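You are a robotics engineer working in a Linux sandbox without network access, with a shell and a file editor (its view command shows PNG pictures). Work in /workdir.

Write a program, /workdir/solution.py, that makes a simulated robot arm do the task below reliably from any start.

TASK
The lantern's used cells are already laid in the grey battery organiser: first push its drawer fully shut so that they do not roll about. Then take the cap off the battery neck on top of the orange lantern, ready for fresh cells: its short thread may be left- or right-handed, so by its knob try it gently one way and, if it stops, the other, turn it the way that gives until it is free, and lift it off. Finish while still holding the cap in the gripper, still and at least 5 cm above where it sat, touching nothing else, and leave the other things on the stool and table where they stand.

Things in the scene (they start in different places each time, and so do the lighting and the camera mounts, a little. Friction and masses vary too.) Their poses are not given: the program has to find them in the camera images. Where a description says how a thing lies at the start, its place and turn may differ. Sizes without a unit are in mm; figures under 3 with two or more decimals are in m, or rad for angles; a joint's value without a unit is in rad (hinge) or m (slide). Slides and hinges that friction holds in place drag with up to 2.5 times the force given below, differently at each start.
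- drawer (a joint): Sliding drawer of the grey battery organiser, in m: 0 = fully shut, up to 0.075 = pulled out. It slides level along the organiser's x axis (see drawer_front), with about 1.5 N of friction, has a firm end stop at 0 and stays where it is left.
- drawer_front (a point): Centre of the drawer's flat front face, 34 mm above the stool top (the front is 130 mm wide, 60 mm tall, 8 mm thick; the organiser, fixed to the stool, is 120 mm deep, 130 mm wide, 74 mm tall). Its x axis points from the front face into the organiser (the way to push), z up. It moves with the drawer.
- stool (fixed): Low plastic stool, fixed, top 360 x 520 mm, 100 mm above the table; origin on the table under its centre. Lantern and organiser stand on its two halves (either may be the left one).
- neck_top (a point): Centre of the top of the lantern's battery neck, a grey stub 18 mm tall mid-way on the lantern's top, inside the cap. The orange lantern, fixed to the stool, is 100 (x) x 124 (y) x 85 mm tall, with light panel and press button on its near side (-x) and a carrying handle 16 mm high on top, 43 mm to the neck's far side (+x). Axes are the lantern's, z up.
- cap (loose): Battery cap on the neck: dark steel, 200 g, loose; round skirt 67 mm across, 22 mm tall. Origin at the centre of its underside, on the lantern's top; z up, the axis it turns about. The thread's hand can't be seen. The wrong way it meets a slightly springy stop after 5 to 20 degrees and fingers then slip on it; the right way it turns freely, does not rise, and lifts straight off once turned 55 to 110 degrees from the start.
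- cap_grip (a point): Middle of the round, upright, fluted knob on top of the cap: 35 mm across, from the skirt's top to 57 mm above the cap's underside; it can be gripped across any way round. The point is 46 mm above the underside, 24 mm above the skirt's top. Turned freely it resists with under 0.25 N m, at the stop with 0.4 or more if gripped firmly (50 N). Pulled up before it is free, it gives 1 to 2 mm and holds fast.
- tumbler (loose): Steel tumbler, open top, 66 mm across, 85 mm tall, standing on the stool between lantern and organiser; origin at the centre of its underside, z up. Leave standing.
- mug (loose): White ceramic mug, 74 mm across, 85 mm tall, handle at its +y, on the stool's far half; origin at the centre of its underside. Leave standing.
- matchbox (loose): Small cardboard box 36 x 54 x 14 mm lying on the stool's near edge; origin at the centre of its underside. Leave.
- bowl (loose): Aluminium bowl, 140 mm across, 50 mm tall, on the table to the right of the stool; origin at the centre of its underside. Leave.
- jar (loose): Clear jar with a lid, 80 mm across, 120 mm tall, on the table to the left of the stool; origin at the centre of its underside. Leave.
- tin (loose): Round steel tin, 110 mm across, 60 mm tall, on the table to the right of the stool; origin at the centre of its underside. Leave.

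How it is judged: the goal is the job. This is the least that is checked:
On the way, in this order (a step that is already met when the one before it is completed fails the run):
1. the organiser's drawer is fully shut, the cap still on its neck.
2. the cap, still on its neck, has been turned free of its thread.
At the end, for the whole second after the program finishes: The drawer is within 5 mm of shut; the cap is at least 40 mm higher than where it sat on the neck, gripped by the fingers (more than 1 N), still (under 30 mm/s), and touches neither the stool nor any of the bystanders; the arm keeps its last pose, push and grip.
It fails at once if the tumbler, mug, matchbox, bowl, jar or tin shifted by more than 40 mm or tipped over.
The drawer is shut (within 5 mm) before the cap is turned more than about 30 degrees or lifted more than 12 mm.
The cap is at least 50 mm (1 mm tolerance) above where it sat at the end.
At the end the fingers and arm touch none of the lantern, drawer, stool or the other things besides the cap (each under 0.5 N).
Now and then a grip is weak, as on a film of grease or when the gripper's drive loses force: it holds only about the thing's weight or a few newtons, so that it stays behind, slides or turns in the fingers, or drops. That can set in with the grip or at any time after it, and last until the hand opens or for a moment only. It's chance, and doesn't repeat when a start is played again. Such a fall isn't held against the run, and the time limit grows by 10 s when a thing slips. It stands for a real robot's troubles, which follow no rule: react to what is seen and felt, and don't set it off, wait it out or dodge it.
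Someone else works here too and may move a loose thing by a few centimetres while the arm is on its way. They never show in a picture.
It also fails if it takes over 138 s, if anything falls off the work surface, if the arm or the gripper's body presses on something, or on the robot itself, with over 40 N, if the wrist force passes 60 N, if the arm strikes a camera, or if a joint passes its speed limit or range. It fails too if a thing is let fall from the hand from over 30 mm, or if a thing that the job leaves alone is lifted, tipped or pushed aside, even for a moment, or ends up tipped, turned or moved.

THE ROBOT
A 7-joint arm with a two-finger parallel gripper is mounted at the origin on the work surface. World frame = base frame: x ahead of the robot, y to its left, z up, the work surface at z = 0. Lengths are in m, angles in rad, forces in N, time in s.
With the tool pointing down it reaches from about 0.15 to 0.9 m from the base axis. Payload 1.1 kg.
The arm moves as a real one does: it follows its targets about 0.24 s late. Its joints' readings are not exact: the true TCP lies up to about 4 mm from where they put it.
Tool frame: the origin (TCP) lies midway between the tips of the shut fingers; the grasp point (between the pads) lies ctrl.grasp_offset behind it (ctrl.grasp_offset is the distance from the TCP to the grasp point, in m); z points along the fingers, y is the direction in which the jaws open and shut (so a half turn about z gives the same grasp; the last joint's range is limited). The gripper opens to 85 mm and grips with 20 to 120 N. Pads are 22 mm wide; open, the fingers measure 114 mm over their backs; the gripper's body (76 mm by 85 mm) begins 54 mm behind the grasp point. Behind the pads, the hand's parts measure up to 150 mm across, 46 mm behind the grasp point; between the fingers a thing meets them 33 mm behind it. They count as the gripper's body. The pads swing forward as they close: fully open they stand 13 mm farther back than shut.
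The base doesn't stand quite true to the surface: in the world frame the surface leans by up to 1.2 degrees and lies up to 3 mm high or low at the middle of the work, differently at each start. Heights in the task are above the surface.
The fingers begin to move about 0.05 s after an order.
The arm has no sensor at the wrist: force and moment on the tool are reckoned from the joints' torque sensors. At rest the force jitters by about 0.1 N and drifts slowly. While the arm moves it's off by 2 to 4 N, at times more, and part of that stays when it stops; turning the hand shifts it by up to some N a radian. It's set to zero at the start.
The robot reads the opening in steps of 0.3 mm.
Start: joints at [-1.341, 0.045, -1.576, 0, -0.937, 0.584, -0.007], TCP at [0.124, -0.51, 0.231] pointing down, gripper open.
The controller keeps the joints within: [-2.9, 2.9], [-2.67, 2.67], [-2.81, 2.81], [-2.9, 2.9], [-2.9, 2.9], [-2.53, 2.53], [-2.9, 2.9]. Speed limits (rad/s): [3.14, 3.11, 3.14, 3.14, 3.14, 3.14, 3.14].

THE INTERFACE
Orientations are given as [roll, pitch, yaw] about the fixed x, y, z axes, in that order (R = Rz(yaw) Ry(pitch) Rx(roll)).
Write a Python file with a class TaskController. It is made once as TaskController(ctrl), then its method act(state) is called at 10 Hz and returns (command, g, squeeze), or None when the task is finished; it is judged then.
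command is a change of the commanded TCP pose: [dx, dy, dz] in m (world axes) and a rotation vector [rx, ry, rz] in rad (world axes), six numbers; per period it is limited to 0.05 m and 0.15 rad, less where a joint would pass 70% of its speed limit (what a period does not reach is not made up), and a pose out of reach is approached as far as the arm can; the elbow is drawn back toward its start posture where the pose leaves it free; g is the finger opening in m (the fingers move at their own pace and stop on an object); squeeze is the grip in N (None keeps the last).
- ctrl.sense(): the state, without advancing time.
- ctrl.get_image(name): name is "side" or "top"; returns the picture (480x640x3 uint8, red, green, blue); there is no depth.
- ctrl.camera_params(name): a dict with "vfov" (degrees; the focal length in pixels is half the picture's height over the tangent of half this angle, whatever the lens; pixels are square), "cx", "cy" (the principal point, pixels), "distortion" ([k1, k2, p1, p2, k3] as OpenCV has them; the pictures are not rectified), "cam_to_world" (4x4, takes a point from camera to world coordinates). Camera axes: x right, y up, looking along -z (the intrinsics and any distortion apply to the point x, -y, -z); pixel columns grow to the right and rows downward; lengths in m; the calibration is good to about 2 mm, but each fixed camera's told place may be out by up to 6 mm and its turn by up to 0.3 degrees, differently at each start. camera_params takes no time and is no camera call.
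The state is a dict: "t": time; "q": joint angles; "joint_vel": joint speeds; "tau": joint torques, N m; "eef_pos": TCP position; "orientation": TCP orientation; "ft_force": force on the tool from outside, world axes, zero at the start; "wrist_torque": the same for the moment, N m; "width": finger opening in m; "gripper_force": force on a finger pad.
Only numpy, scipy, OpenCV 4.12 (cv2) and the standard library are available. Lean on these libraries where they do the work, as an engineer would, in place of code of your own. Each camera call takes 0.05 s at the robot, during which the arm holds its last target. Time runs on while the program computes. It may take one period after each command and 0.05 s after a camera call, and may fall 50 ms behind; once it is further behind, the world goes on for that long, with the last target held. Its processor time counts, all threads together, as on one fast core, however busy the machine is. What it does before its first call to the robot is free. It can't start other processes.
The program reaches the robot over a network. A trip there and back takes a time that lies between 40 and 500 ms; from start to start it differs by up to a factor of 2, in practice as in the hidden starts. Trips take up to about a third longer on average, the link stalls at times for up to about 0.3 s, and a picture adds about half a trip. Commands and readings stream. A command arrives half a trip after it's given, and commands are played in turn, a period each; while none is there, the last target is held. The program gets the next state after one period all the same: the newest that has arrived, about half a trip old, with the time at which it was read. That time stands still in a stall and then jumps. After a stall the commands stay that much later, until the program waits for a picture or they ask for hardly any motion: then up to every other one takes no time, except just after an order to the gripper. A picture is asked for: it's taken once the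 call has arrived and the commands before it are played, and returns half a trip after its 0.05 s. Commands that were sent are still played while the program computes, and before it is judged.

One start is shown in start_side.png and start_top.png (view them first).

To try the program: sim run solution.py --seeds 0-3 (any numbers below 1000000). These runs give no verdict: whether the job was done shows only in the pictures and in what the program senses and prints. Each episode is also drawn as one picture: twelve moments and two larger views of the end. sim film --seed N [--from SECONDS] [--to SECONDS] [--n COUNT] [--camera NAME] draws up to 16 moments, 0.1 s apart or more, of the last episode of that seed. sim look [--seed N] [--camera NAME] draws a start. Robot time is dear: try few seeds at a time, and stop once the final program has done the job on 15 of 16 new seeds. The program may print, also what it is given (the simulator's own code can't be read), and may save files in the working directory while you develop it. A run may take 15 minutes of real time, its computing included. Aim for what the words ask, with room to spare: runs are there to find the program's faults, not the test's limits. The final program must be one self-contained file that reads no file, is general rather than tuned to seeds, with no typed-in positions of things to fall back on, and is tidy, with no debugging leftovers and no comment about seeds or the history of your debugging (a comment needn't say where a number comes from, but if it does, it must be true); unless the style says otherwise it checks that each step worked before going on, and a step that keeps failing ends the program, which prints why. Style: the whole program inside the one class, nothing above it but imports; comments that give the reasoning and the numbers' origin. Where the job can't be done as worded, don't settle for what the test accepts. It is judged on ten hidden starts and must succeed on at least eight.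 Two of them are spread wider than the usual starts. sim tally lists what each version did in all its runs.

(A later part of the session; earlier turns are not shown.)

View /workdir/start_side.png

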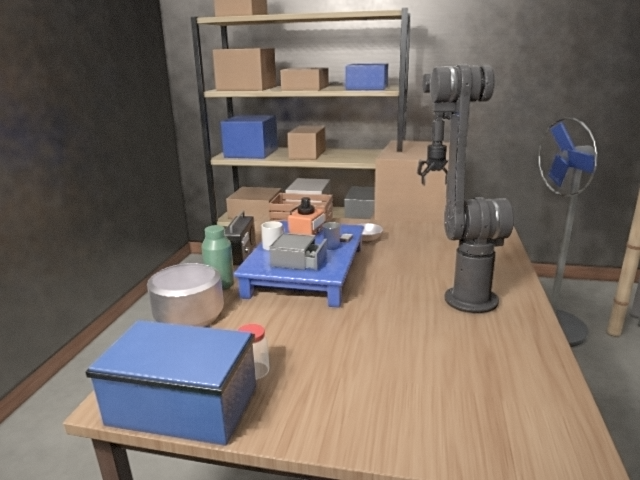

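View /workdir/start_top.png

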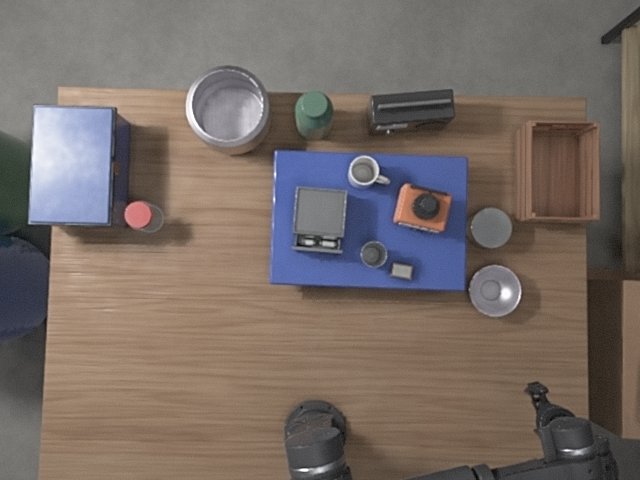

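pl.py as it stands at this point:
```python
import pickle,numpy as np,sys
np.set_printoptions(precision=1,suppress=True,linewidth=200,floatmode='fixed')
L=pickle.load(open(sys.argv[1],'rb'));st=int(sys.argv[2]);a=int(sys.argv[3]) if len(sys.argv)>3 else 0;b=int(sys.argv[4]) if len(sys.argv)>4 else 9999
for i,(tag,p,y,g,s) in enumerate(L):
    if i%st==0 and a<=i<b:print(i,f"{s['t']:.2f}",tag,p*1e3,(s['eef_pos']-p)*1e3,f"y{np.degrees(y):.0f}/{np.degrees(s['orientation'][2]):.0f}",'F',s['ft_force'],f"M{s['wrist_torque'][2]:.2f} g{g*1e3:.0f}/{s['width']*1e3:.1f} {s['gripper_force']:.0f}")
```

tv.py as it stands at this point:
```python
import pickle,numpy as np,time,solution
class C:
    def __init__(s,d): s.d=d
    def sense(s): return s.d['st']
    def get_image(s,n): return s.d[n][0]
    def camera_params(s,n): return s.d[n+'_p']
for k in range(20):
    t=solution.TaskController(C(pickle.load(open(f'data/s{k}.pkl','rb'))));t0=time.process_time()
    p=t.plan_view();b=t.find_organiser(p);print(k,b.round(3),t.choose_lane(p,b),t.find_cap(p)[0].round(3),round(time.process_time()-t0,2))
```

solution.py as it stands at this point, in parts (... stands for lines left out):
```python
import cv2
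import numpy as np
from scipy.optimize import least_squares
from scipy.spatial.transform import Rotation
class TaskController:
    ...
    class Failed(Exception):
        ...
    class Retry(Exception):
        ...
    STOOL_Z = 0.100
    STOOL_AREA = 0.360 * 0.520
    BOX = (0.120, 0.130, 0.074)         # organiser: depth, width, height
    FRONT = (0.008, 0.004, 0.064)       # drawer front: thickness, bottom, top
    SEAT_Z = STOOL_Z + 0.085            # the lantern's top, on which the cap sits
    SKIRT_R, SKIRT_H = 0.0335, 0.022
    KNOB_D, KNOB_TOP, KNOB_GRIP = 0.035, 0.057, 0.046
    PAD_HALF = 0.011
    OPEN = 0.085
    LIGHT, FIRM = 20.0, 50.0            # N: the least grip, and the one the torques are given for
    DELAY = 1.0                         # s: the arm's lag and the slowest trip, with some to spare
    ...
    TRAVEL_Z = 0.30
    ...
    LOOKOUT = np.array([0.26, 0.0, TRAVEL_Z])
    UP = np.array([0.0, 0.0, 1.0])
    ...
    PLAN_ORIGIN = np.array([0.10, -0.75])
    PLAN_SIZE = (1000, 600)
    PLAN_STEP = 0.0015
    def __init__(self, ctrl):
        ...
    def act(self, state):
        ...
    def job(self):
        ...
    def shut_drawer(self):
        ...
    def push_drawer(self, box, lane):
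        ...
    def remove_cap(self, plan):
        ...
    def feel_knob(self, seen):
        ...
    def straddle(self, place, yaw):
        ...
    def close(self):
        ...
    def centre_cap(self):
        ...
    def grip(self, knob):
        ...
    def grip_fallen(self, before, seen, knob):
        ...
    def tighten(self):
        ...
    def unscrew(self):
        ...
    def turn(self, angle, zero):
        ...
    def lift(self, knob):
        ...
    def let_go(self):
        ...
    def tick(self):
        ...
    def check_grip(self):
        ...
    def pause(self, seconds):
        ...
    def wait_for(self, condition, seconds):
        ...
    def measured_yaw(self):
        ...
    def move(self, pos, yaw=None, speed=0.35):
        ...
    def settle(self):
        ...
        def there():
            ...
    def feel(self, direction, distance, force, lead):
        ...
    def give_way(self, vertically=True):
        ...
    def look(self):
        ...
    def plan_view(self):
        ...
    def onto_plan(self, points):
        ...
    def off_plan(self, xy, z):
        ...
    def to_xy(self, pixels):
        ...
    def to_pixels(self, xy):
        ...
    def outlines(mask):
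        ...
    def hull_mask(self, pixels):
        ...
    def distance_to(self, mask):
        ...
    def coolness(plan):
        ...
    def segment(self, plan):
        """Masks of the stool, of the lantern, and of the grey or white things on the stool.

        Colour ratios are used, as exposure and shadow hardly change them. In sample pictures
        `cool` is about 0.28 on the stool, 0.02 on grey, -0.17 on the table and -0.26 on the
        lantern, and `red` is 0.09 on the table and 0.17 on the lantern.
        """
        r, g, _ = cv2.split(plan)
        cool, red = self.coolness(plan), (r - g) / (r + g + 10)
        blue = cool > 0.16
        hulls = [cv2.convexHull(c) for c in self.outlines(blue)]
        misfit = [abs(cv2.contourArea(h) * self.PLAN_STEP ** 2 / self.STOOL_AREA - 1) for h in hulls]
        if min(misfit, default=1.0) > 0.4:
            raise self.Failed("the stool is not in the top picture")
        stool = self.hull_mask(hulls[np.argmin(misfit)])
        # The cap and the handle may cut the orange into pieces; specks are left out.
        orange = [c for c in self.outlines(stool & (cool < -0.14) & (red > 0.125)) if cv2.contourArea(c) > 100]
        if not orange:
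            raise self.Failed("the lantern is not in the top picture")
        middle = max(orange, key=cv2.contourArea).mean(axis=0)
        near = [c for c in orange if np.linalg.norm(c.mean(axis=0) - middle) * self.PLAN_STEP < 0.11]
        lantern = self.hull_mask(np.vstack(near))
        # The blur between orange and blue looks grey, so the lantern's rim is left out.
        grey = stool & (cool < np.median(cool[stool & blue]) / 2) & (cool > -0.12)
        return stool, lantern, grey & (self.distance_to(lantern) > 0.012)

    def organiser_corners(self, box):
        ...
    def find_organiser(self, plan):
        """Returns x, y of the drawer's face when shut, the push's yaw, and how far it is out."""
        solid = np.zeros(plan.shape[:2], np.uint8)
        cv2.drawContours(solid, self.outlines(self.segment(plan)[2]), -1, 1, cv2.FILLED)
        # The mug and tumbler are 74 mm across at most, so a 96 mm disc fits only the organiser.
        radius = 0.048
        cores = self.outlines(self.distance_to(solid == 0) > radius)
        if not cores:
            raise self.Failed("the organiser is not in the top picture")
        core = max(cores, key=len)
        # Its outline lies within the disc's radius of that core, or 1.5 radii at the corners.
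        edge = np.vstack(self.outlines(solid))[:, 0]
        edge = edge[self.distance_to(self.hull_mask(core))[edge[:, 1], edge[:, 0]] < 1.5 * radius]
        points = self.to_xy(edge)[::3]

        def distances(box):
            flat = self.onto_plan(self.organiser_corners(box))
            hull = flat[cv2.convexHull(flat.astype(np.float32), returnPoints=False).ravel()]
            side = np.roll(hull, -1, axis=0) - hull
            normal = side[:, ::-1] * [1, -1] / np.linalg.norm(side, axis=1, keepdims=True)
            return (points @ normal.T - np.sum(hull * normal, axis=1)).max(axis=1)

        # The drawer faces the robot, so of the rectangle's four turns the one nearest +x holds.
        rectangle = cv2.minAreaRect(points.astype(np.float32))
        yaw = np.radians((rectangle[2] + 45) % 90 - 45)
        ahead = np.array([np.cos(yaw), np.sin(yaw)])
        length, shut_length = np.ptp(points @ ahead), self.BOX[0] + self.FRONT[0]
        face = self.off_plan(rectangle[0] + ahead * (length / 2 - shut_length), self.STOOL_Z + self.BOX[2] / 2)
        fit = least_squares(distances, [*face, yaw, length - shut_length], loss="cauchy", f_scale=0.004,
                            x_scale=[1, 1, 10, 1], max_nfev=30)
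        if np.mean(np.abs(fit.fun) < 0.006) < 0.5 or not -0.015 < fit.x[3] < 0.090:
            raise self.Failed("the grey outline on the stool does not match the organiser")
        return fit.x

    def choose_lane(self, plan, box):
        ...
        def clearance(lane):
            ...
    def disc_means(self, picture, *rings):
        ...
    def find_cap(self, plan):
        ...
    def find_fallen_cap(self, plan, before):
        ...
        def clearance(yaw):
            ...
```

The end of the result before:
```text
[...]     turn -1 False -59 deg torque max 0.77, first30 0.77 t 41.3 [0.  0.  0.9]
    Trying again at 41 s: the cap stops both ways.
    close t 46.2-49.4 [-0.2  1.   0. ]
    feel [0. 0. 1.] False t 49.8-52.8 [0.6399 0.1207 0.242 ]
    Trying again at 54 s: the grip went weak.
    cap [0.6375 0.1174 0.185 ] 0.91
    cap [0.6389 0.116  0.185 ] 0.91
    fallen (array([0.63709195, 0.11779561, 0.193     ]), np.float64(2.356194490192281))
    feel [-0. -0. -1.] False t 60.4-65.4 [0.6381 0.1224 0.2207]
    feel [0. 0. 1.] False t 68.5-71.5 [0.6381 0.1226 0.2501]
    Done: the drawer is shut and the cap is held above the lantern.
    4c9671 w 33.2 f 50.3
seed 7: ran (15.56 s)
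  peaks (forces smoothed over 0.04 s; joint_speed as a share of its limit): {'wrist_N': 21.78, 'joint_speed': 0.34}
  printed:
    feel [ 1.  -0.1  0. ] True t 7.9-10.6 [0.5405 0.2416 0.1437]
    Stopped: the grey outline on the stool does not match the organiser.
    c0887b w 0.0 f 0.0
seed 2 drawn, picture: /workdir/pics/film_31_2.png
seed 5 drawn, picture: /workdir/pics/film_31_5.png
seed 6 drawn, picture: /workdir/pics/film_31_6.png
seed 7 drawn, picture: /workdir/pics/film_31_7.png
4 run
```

```bash
cd /workdir; python3 pl.py data/log_4c9671.pkl 1 365 425 | cut -c1-170; python3 pl.py data/log_f6367a.pkl 2 415 470 | cut -c1-170;python3 - <<'E'
import pickle,numpy as np,solution,cv2
t=object.__new__(solution.TaskController)
P,t.eye=pickle.load(open(f'data/pics_c0887b.pkl','rb'))
R=[]
for p in P:
    st,l,g=t.segment(p.astype(np.float32));q=p.copy();q[g]=(255,0,255);q[l]=(255,255,0)
    R.append(np.hstack([x[100:500,300:800][::-1,::-1] for x in(p,q)]))
cv2.imwrite('T.png',np.vstack(R)[...,::-1])
E
```

View /workdir/T.png

```text
365 37.29 grip/tighten/wait_for [640.1 120.1 212.5] [-0.0  1.4  1.2] y10/10 F [-5.1 -2.5 -2.1] M-0.59 g0/34.2 20
366 37.39 grip/tighten/wait_for [640.1 120.1 212.5] [0.1 0.5 1.2] y10/10 F [-5.7 -2.4 -2.4] M-0.67 g0/34.2 20
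367 37.49 grip/tighten/wait_for [640.1 120.1 212.5] [0.3 0.0 1.3] y10/10 F [-6.8 -1.8  2.2] M-0.73 g0/33.6 52
368 37.59 unscrew/pause [640.1 120.1 212.5] [ 0.4 -0.1  1.3] y10/10 F [-6.9 -1.6  2.3] M-0.85 g0/33.6 52
369 37.69 unscrew/pause [640.1 120.1 212.5] [ 0.4 -0.2  1.3] y10/10 F [-7.0 -1.8  2.4] M-0.84 g0/33.6 52
370 37.79 unscrew/pause [640.1 120.1 212.5] [ 0.4 -0.3  1.3] y10/10 F [-6.9 -1.9  2.1] M-0.81 g0/33.6 52
371 37.89 unscrew/turn/turn [640.1 120.1 212.5] [ 0.4 -0.4  1.3] y11/10 F [-6.7 -1.7  2.2] M-0.79 g0/33.6 52
372 37.99 unscrew/turn/turn [640.1 120.1 212.5] [ 0.4 -0.4  1.3] y13/10 F [-6.6 -1.8  2.4] M-0.77 g0/33.6 52
373 38.09 unscrew/turn/turn [640.1 120.1 212.5] [ 0.5 -0.4  1.3] y14/10 F [-6.7 -1.9  2.5] M-0.69 g0/33.6 52
374 38.19 unscrew/turn/turn [640.1 120.1 212.5] [ 0.5 -0.5  1.3] y15/10 F [-6.3 -2.2  1.3] M-0.76 g0/33.6 52
375 38.29 unscrew/turn/turn [640.1 120.1 212.5] [ 0.7 -0.4  1.3] y16/11 F [-5.8 -3.1  1.9] M-0.77 g0/33.6 51
376 38.39 unscrew/turn/turn [640.1 120.1 212.5] [ 0.7 -0.4  1.3] y17/12 F [-5.7 -2.2  3.5] M-0.89 g0/33.6 52
377 38.48 unscrew/turn/turn [640.1 120.1 212.6] [ 0.7 -0.4  1.3] y18/13 F [-5.9 -0.3  4.7] M-1.07 g0/33.6 52
378 38.59 unscrew/turn/turn [640.1 120.1 212.6] [ 0.7 -0.4  1.2] y19/14 F [-5.9 -1.0  4.1] M-1.02 g0/33.6 52
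379 38.69 unscrew/turn/turn [640.1 120.1 212.6] [ 0.7 -0.4  1.2] y21/15 F [-4.4 -1.6  4.0] M-0.76 g0/33.6 52
380 38.79 unscrew/turn/turn [640.1 120.1 212.6] [ 0.7 -0.4  1.2] y22/16 F [-5.3 -1.8  3.6] M-0.90 g0/33.6 52
381 38.89 unscrew/turn/turn [640.1 120.1 212.7] [ 0.7 -0.4  1.2] y23/17 F [-6.3 -1.3  3.8] M-1.16 g0/33.6 52
382 38.99 unscrew/turn/turn [640.1 120.1 212.7] [ 0.7 -0.4  1.2] y24/19 F [-6.7 -0.3  5.9] M-1.29 g0/33.6 52
383 39.08 unscrew/turn/turn [640.1 120.1 212.7] [ 0.7 -0.4  1.1] y25/20 F [-6.2 -0.9  4.4] M-1.16 g0/33.6 52
384 39.18 unscrew/turn/turn [640.1 120.1 212.7] [ 0.7 -0.4  1.1] y22/21 F [-5.6 -1.9  3.8] M-1.03 g0/33.6 52
385 39.29 unscrew/turn/turn [640.1 120.1 212.8] [ 0.7 -0.4  1.1] y18/22 F [-6.0 -0.6  5.0] M-1.21 g0/33.6 52
386 39.38 unscrew/turn/turn [640.1 120.1 212.8] [ 0.7 -0.4  1.1] y15/23 F [-5.7 -2.2  4.8] M-1.14 g0/33.6 52
387 39.48 unscrew/turn/turn [640.1 120.1 212.8] [ 0.7 -0.6  1.0] y11/24 F [-7.1 -1.6  6.6] M-1.36 g0/33.6 52
388 39.59 unscrew/turn/turn [640.1 120.1 212.9] [ 0.7 -0.6  0.9] y8/22 F [-9.8 -3.1  7.9] M-1.29 g0/33.6 52
389 39.68 unscrew/turn/turn [640.1 120.1 213.0] [ 0.6 -0.6  0.8] y5/20 F [-8.5 -2.1  7.8] M-1.03 g0/33.6 52
390 39.79 unscrew/turn/turn [640.1 120.1 213.1] [ 0.5 -0.6  0.7] y1/17 F [-6.6 -2.6  6.8] M-0.66 g0/33.6 52
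391 39.89 unscrew/turn/turn [640.1 120.1 213.1] [ 0.5 -0.6  0.7] y-2/14 F [-7.1  0.3  6.4] M-0.93 g0/33.6 52
392 39.99 unscrew/turn/turn [640.1 120.1 213.2] [ 0.5 -0.6  0.6] y-6/11 F [-7.0 -1.6  5.1] M-0.77 g0/33.6 52
393 40.09 unscrew/turn/turn [640.1 120.1 213.2] [ 0.5 -0.6  0.6] y-9/7 F [-7.5 -0.6  5.6] M-0.90 g0/33.6 52
394 40.19 unscrew/turn/turn [640.1 120.1 213.3] [ 0.5 -0.6  0.5] y-13/4 F [-8.1 -0.5  5.7] M-0.96 g0/33.6 52
395 40.29 unscrew/turn/turn [640.1 120.1 213.3] [ 0.5 -0.6  0.4] y-16/1 F [-7.3  0.5  5.4] M-0.91 g0/33.6 52
396 40.38 unscrew/turn/turn [640.1 120.1 213.3] [ 0.5 -0.6  0.4] y-20/-3 F [-7.5 -0.4  3.0] M-0.81 g0/33.6 52
397 40.48 unscrew/turn/turn [640.1 120.1 213.4] [ 0.5 -0.6  0.4] y-23/-6 F [-6.8 -1.0  3.9] M-0.62 g0/33.6 52
398 40.59 unscrew/turn/turn [640.1 120.1 213.4] [ 0.5 -0.6  0.4] y-26/-10 F [-5.6  0.3  3.3] M-0.61 g0/33.6 51
399 40.68 unscrew/turn/turn [640.1 120.1 213.4] [ 0.6 -0.6  0.3] y-30/-13 F [-4.7 -1.1  5.6] M-0.35 g0/33.6 52
400 40.79 unscrew/turn/turn [640.1 120.1 213.4] [ 0.6 -0.6  0.3] y-33/-17 F [-4.1 -0.1  3.4] M-0.40 g0/33.6 52
401 40.89 unscrew/turn/turn [640.1 120.1 213.4] [ 0.6 -0.7  0.3] y-37/-20 F [-5.2  0.5  4.9] M-0.56 g0/33.6 52
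402 40.99 unscrew/turn/turn [640.1 120.1 213.5] [ 0.6 -0.7  0.2] y-40/-23 F [-3.7 -1.1  6.4] M-0.28 g0/33.6 52
403 41.08 unscrew/turn/turn [640.1 120.1 213.5] [ 0.6 -0.7  0.2] y-44/-27 F [-4.8 -0.7  4.5] M-0.39 g0/33.6 52
404 41.19 unscrew/turn/turn [640.1 120.1 213.6] [ 0.6 -0.7  0.2] y-47/-30 F [-2.9 -1.5  5.0] M-0.08 g0/33.6 52
405 41.29 unscrew/turn/turn [640.1 120.1 213.6] [ 0.6 -0.7  0.1] y-50/-34 F [-3.2 -1.6  6.9] M-0.04 g0/33.6 52
406 41.38 let_go/wait_for [640.1 120.1 213.6] [ 0.6 -0.8  0.1] y-50/-37 F [-3.1 -1.3  6.4] M-0.07 g85/33.6 52
407 41.49 let_go/wait_for [640.1 120.1 213.6] [ 0.6 -0.9  0.1] y-50/-41 F [-3.4 -0.8  6.4] M-0.18 g85/33.6 52
408 41.59 let_go/wait_for [640.1 120.1 213.6] [ 0.6 -0.9  0.2] y-50/-44 F [-3.3 -1.5  8.0] M-0.00 g85/33.6 52
409 41.69 let_go/wait_for [640.1 120.1 213.6] [ 0.3 -0.9 -0.5] y-50/-47 F [-2.4  0.8  0.6] M-0.20 g85/46.7 0
410 41.79 let_go/wait_for [640.1 120.1 213.6] [ 0.3 -0.9 -0.7] y-50/-49 F [-1.8  1.6  1.2] M-0.34 g85/61.5 0
411 41.89 grip/straddle/move [640.1 120.1 213.6] [ 0.1 -1.0 -0.7] y-49/-50 F [-3.1  0.5 -0.3] M-0.13 g85/75.7 0
412 41.99 grip/straddle/move [640.1 120.1 213.5] [ 0.0 -1.0 -0.6] y-46/-50 F [-3.4  1.1 -0.6] M-0.21 g85/84.9 0
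413 42.09 grip/straddle/move [640.1 120.1 213.4] [-0.1 -1.0 -0.5] y-41/-50 F [-3.1  1.5 -0.5] M-0.28 g85/84.9 0
414 42.19 grip/straddle/move [640.1 120.1 213.3] [-0.1 -0.8 -0.4] y-35/-50 F [-3.6  1.5 -0.3] M-0.29 g85/84.9 0
415 42.29 grip/straddle/move [640.1 120.1 213.1] [-0.2 -0.8 -0.2] y-27/-49 F [-3.7  0.4 -0.3] M-0.09 g85/84.9 0
416 42.39 grip/straddle/move [640.1 120.1 212.9] [-0.2 -0.8 -0.1] y-20/-47 F [-2.8  0.4  0.2] M-0.12 g85/84.9 0
417 42.48 grip/straddle/move [640.1 120.1 212.8] [-0.2 -0.8  0.1] y-12/-44 F [-2.8  0.3 -0.3] M-0.14 g85/84.9 0
418 42.59 grip/straddle/move [640.1 120.1 212.6] [-0.2 -0.8  0.3] y-5/-38 F [-2.5 -0.5 -0.4] M-0.01 g85/84.9 0
419 42.69 grip/straddle/move [640.1 120.1 212.5] [-0.2 -0.8  0.4] y1/-32 F [-2.2  0.1  1.1] M-0.15 g85/84.9 0
420 42.79 grip/straddle/move [640.1 120.1 212.4] [-0.2 -0.8  0.5] y6/-25 F [-4.5 -0.3  0.6] M-0.31 g85/84.9 0
421 42.89 grip/straddle/move [640.1 120.1 212.3] [-0.2 -0.8  0.6] y9/-18 F [-2.9 -0.4  1.3] M-0.22 g85/84.9 0
422 42.99 grip/straddle/move [640.1 120.1 212.3] [-0.2 -0.8  0.6] y11/-11 F [-3.7 -1.3  0.1] M-0.23 g85/84.9 0
423 43.09 grip/straddle/settle/wait_for [640.1 120.1 212.3] [-0.2 -0.8  0.6] y11/-5 F [-5.1 -2.1 -1.0] M-0.39 g85/84.9 0
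424 43.19 grip/straddle/settle/wait_for [640.1 120.1 212.3] [-0.2 -0.8  0.6] y11/1 F [-4.9 -0.4  0.9] M-0.63 g85/84.9 0
416 42.54 unscrew/turn/turn [ 582.5 -169.6  208.2] [ 0.1 -2.0  0.9] y3/6 F [-2.4 -8.8  0.8] M-1.03 g0/33.6 52
418 42.74 unscrew/turn/turn [ 582.5 -170.1  208.2] [ 0.0 -1.9  0.9] y-4/8 F [-2.5 -7.7 -1.7] M-1.56 g0/33.6 52
420 42.94 unscrew/turn/turn [ 582.5 -170.5  208.2] [-0.3 -1.6  0.9] y-10/6 F [-5.2 -6.6 -0.4] M-0.41 g0/33.6 53
422 43.14 unscrew/turn/turn [ 582.5 -170.8  208.2] [-0.2 -0.4  0.8] y-17/0 F [-0.8  1.5 -2.9] M-0.08 g0/33.6 52
424 43.34 unscrew/turn/turn [ 582.5 -170.8  208.2] [-0.2 -0.1  0.8] y-24/-6 F [-0.7  1.9 -3.1] M0.05 g0/33.6 52
426 43.54 unscrew/turn/turn [ 582.5 -170.8  208.2] [-0.2  0.0  0.8] y-31/-13 F [-1.2  2.3 -1.1] M-0.03 g0/33.6 52
428 43.74 unscrew/turn/turn [ 582.5 -170.8  208.2] [-0.1 -0.0  0.9] y-38/-20 F [ 0.7  1.3 -0.9] M0.05 g0/33.6 52
430 43.94 unscrew/turn/turn [ 582.5 -170.8  208.2] [ 0.0 -0.1  1.0] y-45/-27 F [-0.7 -0.2 -4.0] M-0.04 g0/33.6 52
432 44.14 unscrew/turn/turn [ 582.5 -170.8  208.2] [ 0.0 -0.0  1.0] y-52/-34 F [-0.8  0.2 -3.6] M-0.00 g0/33.6 52
434 44.34 unscrew/turn/turn [ 582.5 -170.8  208.2] [-0.1 -0.0  1.0] y-59/-41 F [-1.0  1.8 -2.8] M0.02 g0/33.6 52
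436 44.54 unscrew/turn/turn [ 582.5 -170.8  208.2] [-0.3  0.1  1.0] y-65/-48 F [-2.1  1.9 -3.3] M-0.00 g0/33.6 52
438 44.74 unscrew/turn/turn [ 582.5 -170.8  208.2] [-0.2  0.3  1.0] y-72/-54 F [-2.4  1.8 -3.4] M0.01 g0/33.6 52
440 44.94 unscrew/turn/turn [ 582.5 -170.8  208.2] [-0.2  0.4  1.0] y-79/-61 F [-1.2 -0.0 -3.0] M0.19 g0/33.6 52
442 45.13 unscrew/turn/turn [ 582.5 -170.8  208.2] [-0.1  0.5  1.0] y-86/-68 F [-0.9  3.0 -3.0] M-0.01 g0/33.6 52
444 45.34 unscrew/turn/turn [ 582.5 -170.8  208.2] [-0.1  0.5  1.0] y-93/-75 F [-1.1  2.0 -2.2] M0.05 g0/33.6 52
446 45.54 unscrew/turn/turn [ 582.5 -170.8  208.2] [-0.1  0.5  1.0] y-100/-82 F [ 0.7  0.6 -2.6] M0.15 g0/33.6 52
448 45.74 unscrew/turn/turn [ 582.5 -170.8  208.2] [-0.1  0.5  1.0] y-107/-89 F [ 0.4  0.7 -2.0] M0.09 g0/33.6 52
450 45.94 unscrew/turn/turn [ 582.5 -170.8  208.2] [-0.1  0.5  1.0] y-114/-96 F [-0.6  1.0 -0.0] M0.00 g0/33.6 53
452 46.13 unscrew/turn/turn [ 582.5 -170.8  208.2] [-0.0  0.4  1.1] y-120/-102 F [-1.8 -1.3 -0.6] M0.16 g0/33.6 53
454 46.34 unscrew/turn/turn [ 582.5 -170.8  208.2] [0.0 0.4 1.1] y-127/-109 F [-1.3 -0.4  0.1] M0.09 g0/33.6 53
456 46.54 unscrew/turn/turn [ 582.5 -170.8  208.2] [-0.2  0.5  1.1] y-134/-116 F [-3.4  0.6 -1.5] M0.15 g0/33.6 53
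458 46.74 unscrew/turn/turn [ 582.5 -170.8  208.2] [-0.3  0.5  1.1] y-138/-123 F [-4.2  0.4  0.6] M0.20 g0/33.6 53
460 46.93 unscrew/turn/turn [ 582.5 -170.8  208.2] [-0.2  0.5  1.2] y-138/-130 F [-1.3 -2.5  0.4] M0.21 g0/33.6 53
462 47.14 unscrew/turn/turn [ 582.5 -170.8  208.2] [-0.2  1.0  1.1] y-138/-135 F [-4.8  2.0 -1.8] M0.41 g0/33.6 52
464 47.34 lift/feel/feel [ 582.5 -170.6  209.7] [-0.4  1.4 -0.4] y-138/-137 F [-3.6  3.1 -0.8] M0.37 g0/33.6 52
466 47.53 lift/feel/feel [ 582.5 -170.4  212.7] [-0.5  1.2 -3.4] y-138/-138 F [-3.7  3.4 -0.7] M0.39 g0/33.6 52
468 47.74 lift/feel/feel [ 582.5 -170.2  215.7] [-0.6  1.1 -6.4] y-138/-138 F [-2.6  3.2 -1.5] M0.35 g0/33.6 52
```

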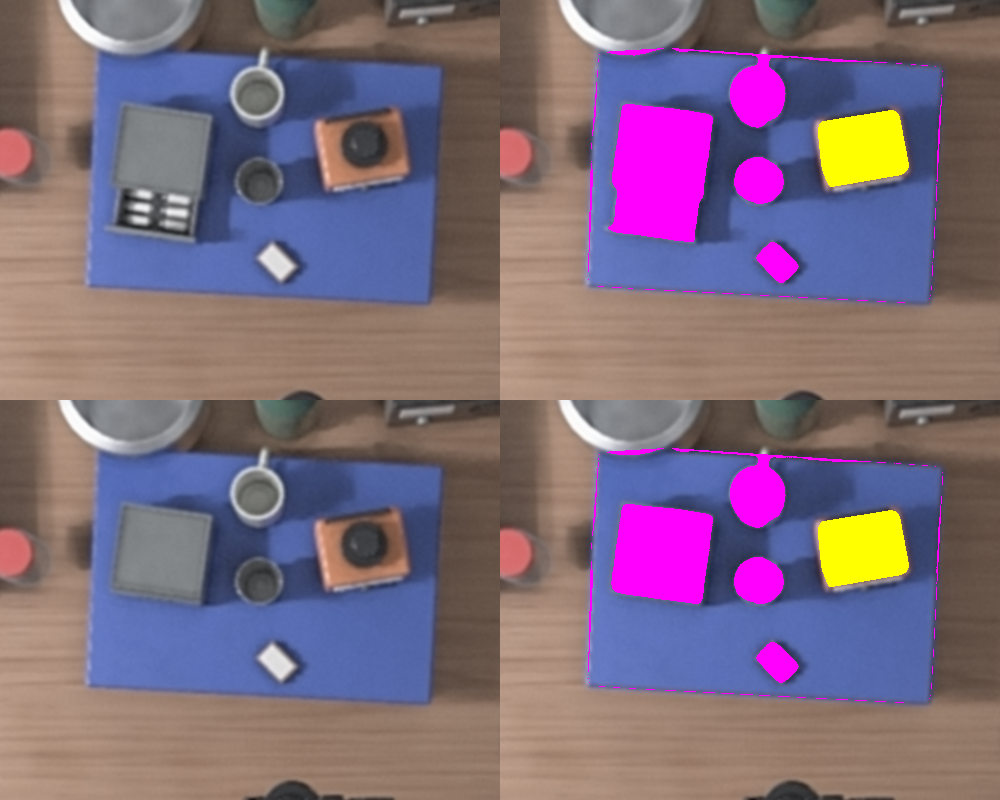

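```bash
cd /workdir; cat > tq.py <<'E'
import pickle,numpy as np,cv2,sys
R=[]
for h in sys.argv[1:]:
    L=pickle.load(open(f'data/log_{h}.pkl','rb'))
    i0=[i for i,l in enumerate(L) if l[0].startswith('grip/straddle')][0];i1=[i for i,l in enumerate(L) if l[0].startswith('lift')][0]
    S=[l[4] for l in L[i0:i1]];im=np.full((330,1500,3),255,np.uint8)
    for v in np.arange(-2,2.1,.5): cv2.line(im,(0,int(165-v*80)),(1500,int(165-v*80)),(210,210,210) if v else (0,0,0))
    x=np.arange(len(S))*1500/len(S)
    for y,c in(([s['wrist_torque'][2] for s in S],(0,0,255)),([s['tau'][6] for s in S],(255,0,0)),([s['q'][6]*.8 for s in S],(0,160,0)),([s['gripper_force']/50 for s in S],(150,150,150))):
        cv2.polylines(im,[np.c_[x,165-np.array(y)*80].astype(np.int32)],False,c,1,cv2.LINE_AA)
    cv2.putText(im,h,(5,15),0,.5,(0,0,0));R.append(im)
cv2.imwrite('T.png',np.vstack(R))
E
python3 tq.py 4c9671 f6367a 946424 86cd5d d68dbc
```

View /workdir/T.png

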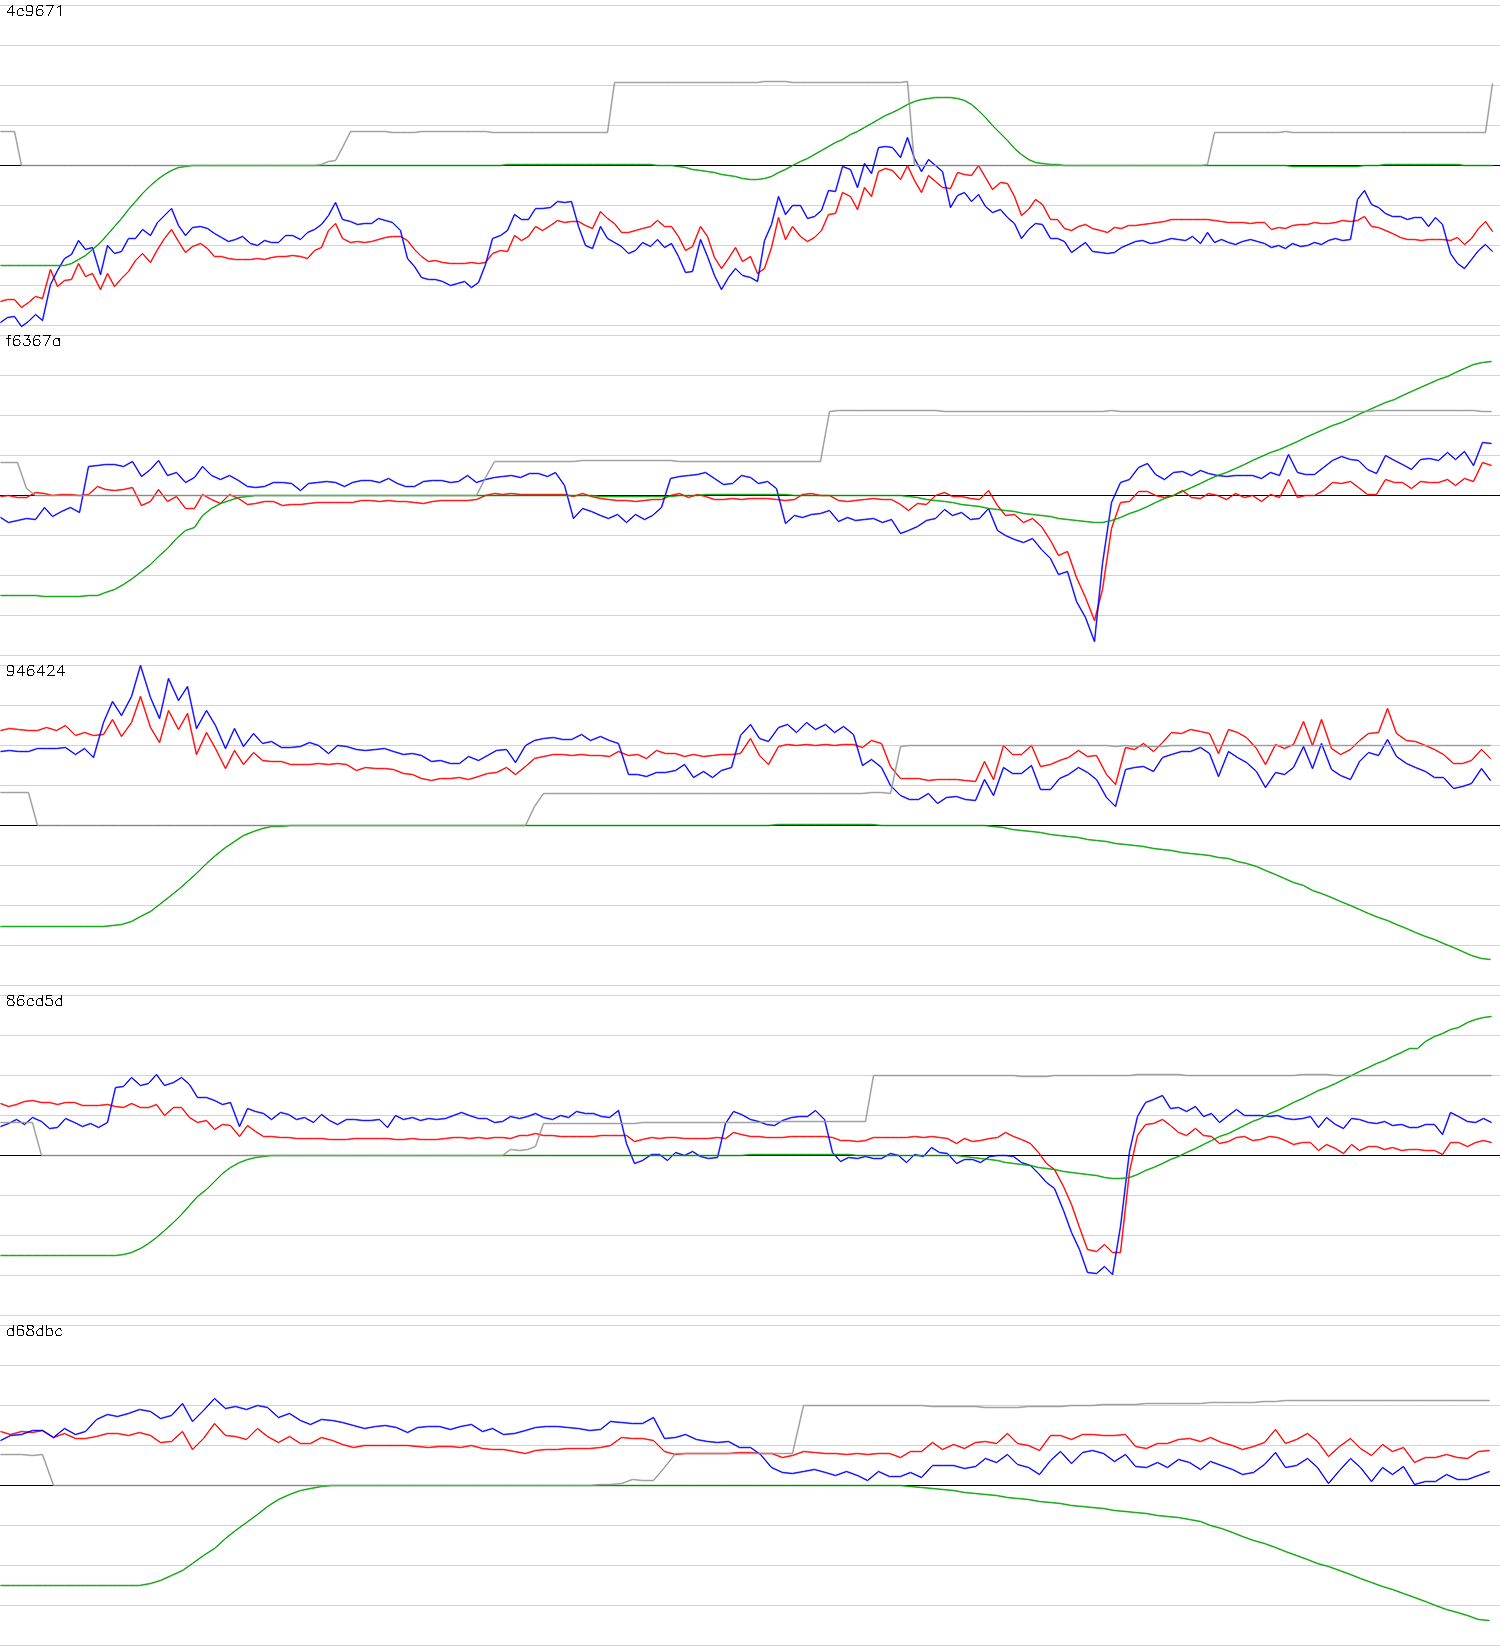

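```bash
cd /workdir; python3 - <<'E'
s=open('solution.py').read()
def sub(a,b,new):
    global s
    i=s.index(a);j=s.index(b,i);s=s[:i]+new+s[j:]
def rep(a,b):
    global s
    assert s.count(a)==1,a
    s=s.replace(a,b)
rep("""        # The blur between orange and blue looks grey, so the lantern's rim is left out.
        grey = stool & (cool < np.median(cool[stool & blue]) / 2) & (cool > -0.12)
        return stool, lantern, grey & (self.distance_to(lantern) > 0.012)
""","""        # The blur between blue and orange or wood looks grey, so those rims are left out.
        grey = (cool < np.median(cool[stool & blue]) / 2) & (cool > -0.12)
        return stool, lantern, grey & (self.distance_to(lantern) > 0.012) & (self.distance_to(~stool) > 0.006)
""")
rep("""        edge = np.vstack(self.outlines(solid))[:, 0]
""","""        inside = core[0, 0].astype(float).tolist()
        edge = max(self.outlines(solid), key=lambda c: cv2.pointPolygonTest(c, inside, False))[:, 0]
""")
rep("""        rectangle = cv2.minAreaRect(points.astype(np.float32))
        yaw = np.radians((rectangle[2] + 45) % 90 - 45)
        ahead = np.array([np.cos(yaw), np.sin(yaw)])
        length, shut_length = np.ptp(points @ ahead), self.BOX[0] + self.FRONT[0]
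        face = self.off_plan(rectangle[0] + ahead * (length / 2 - shut_length), self.STOOL_Z + self.BOX[2] / 2)
        fit = least_squares(distances, [*face, yaw, length - shut_length], loss="cauchy", f_scale=0.004,
                            x_scale=[1, 1, 10, 1], max_nfev=30)
""","""        # A neighbour touching the outline skews that guess, hence the other starting yaws.
        middle = self.to_xy(core)
        guess = np.radians((cv2.minAreaRect(points.astype(np.float32))[2] + 45) % 90 - 45)
        fits = []
        for yaw in (guess, -0.3, 0.0, 0.3):
            ahead = np.array([np.cos(yaw), np.sin(yaw)])
            length, shut_length = np.ptp(middle @ ahead) + 2 * radius, self.BOX[0] + self.FRONT[0]
            face = self.off_plan(middle.mean(axis=0) + ahead * (length / 2 - shut_length), self.STOOL_Z + self.BOX[2] / 2)
            fits.append(least_squares(distances, [*face, yaw, length - shut_length], loss="cauchy",
                                      f_scale=0.004, x_scale=[1, 1, 10, 1], max_nfev=20))
        fit = min(fits, key=lambda f: f.cost)
""")
open('solution.py','w').write(s)
E
python3 tv.py | cut -c1-90; python3 - <<'E'
import pickle,numpy as np,solution,glob
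t=object.__new__(solution.TaskController)
for f in glob.glob('data/pics_*'):
    P,t.eye=pickle.load(open(f,'rb'));print(f,[t.find_organiser(p.astype(np.float32)).round(3) for p in P[:2]])
E
cat > over.txt <<'E'

_C=TaskController
class TaskController(_C):
    def unscrew(s):
        y=s.yaw
        for tgt in ((0.45,-2.75) if s.h=='4c9671' else (2.75,)):
            while abs(y+tgt-s.yaw)>.001:
                s.yaw+=np.clip(y+tgt-s.yaw,-.04,.04);s.give_way();yield from s.tick()
        yield from s.pause(1)
        r=yield from s.lift(s.pos.copy())
        raise s.Failed(str(r))
E
cat solution.py wrap.txt over.txt > dbg_over.py; sim run dbg_over.py --seeds 5,6 | grep -v -e box -e lane; python3 tq.py 4c9671 946424
```

View /workdir/T.png

```text
0 [ 0.579  0.131 -0.306  0.054] 0.03 [ 0.604 -0.17   0.185] 0.37
1 [0.501 0.249 0.09  0.054] 0.03 [ 0.606 -0.035  0.185] 0.32
2 [ 0.553  0.127 -0.221  0.029] 0.03 [ 0.582 -0.168  0.185] 0.29
3 [0.505 0.054 0.017 0.04 ] 0.03 [ 0.602 -0.231  0.185] 0.29
4 [ 0.573  0.145 -0.1    0.036] 0.03 [ 0.629 -0.14   0.185] 0.3
5 [ 0.53  -0.079 -0.159  0.057] -0.03 [0.61  0.177 0.185] 0.28
6 [ 0.552 -0.182  0.119  0.043] -0.03 [0.639 0.116 0.185] 0.27
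7 [ 0.547  0.211 -0.146  0.054] 0.03 [ 0.619 -0.093  0.185] 0.29
8 [ 0.513  0.022 -0.048  0.039] -0.03 [0.595 0.298 0.185] 0.27
9 [ 0.515 -0.118 -0.122  0.049] -0.03 [0.595 0.165 0.185] 0.27
10 [ 0.568  0.1   -0.126  0.031] 0.03 [ 0.614 -0.172  0.185] 0.32
11 [ 0.522 -0.132 -0.104  0.057] -0.03 [0.584 0.148 0.185] 0.31
12 [ 0.531  0.205 -0.056  0.043] 0.03 [ 0.603 -0.069  0.185] 0.37
13 [0.555 0.2   0.068 0.057] 0.03 [ 0.643 -0.079  0.185] 0.34
14 [ 0.554 -0.249 -0.099  0.058] -0.03 [0.606 0.025 0.185] 0.28
15 [ 0.533 -0.093  0.044  0.057] -0.03 [0.628 0.172 0.185] 0.26
16 [ 0.531 -0.103 -0.022  0.039] -0.03 [0.612 0.182 0.185] 0.28
17 [ 0.552 -0.198  0.025  0.044] -0.03 [0.608 0.091 0.185] 0.28
18 [ 0.523 -0.118  0.01   0.03 ] -0.03 [0.632 0.168 0.185] 0.28
19 [ 0.515 -0.129 -0.057  0.044] -0.03 [0.601 0.146 0.185] 0.29
data/pics_4c9671.pkl [array([ 0.552, -0.182,  0.119,  0.043]), array([ 0.552, -0.182,  0.121, -0.001])]
data/pics_946424.pkl [array([ 0.53 , -0.079, -0.159,  0.057]), array([ 0.53 , -0.079, -0.163, -0.003])]
data/pics_d68dbc.pkl [array([0.501, 0.249, 0.094, 0.054]), array([ 0.501,  0.244,  0.106, -0.003])]
data/pics_86cd5d.pkl [array([ 0.579,  0.131, -0.307,  0.054]), array([ 0.578,  0.129, -0.295, -0.003])]
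data/pics_f6367a.pkl [array([ 0.553,  0.128, -0.225,  0.029]), array([ 0.553,  0.128, -0.222, -0.003])]
data/pics_c0887b.pkl [array([ 0.546,  0.206, -0.111,  0.053]), array([ 0.546,  0.207, -0.122, -0.004])]
seed 5: ran (81.98 s, 0.15 s of it while the program computed)
  peaks (forces smoothed over 0.04 s; joint_speed as a share of its limit): {'wrist_N': 31.34, 'joint_speed': 0.41}
  printed:
    feel [ 1.  -0.2  0. ] True t 7.4-11.1 [ 0.518  -0.108   0.1437]
    cap [0.6114 0.1766 0.185 ] 0.94
    feel [-0. -0. -1.] True t 18.0-21.8 [0.6114 0.1764 0.2427]
    close t 28.4-31.6 [ 1.1 -0.2  0. ]
    close t 37.8-40.9 [-0.5  1.9  0. ]
    Trying again at 50 s: the grip went weak.
    feel [-0. -0. -1.] True t 50.6-52.4 [0.6119 0.1775 0.2179]
    close t 60.4-63.6 [-0.1 -0.1  0. ]
    feel [0. 0. 1.] True t 64.1-65.2 [0.6116 0.1789 0.2157]
    feel [0. 0. 1.] False t 74.1-78.3 [0.6115 0.1767 0.2463]
    Stopped: True.
    946424 w 33.6 f 52.6
seed 6: ran (52.09 s, 0.1 s of it while the program computed)
  peaks (forces smoothed over 0.04 s; joint_speed as a share of its limit): {'wrist_N': 23.12, 'joint_speed': 0.41}
  printed:
    feel [1.  0.1 0. ] True t 7.3-9.9 [ 0.5453 -0.2139  0.1436]
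    cap [0.6389 0.116  0.185 ] 0.91
    feel [-0. -0. -1.] True t 16.5-20.2 [0.639  0.1156 0.242 ]
    close t 26.2-29.4 [ 1.5 -0.2  0. ]
    close t 35.0-38.1 [-0.3  3.8  0. ]
    feel [0. 0. 1.] True t 48.7-49.5 [0.6348 0.1223 0.2142]
    Stopped: False.
    4c9671 w 33.6 f 54.0
seed 5 drawn, picture: /workdir/pics/film_33_5.png
seed 6 drawn, picture: /workdir/pics/film_33_6.png
2 run
Traceback (most recent call last):
  File "/workdir/tq.py", line 5, in <module>
    i0=[i for i,l in enumerate(L) if l[0].startswith('grip/straddle')][0];i1=[i for i,l in enumerate(L) if l[0].startswith('lift')][0]
                                                                             ~~~~~~~~~~~~~~~~~~~~~~~~~~~~~~~~~~~~~~~~~~~~~~~~~~~~~~^^^
IndexError: list index out of range
```

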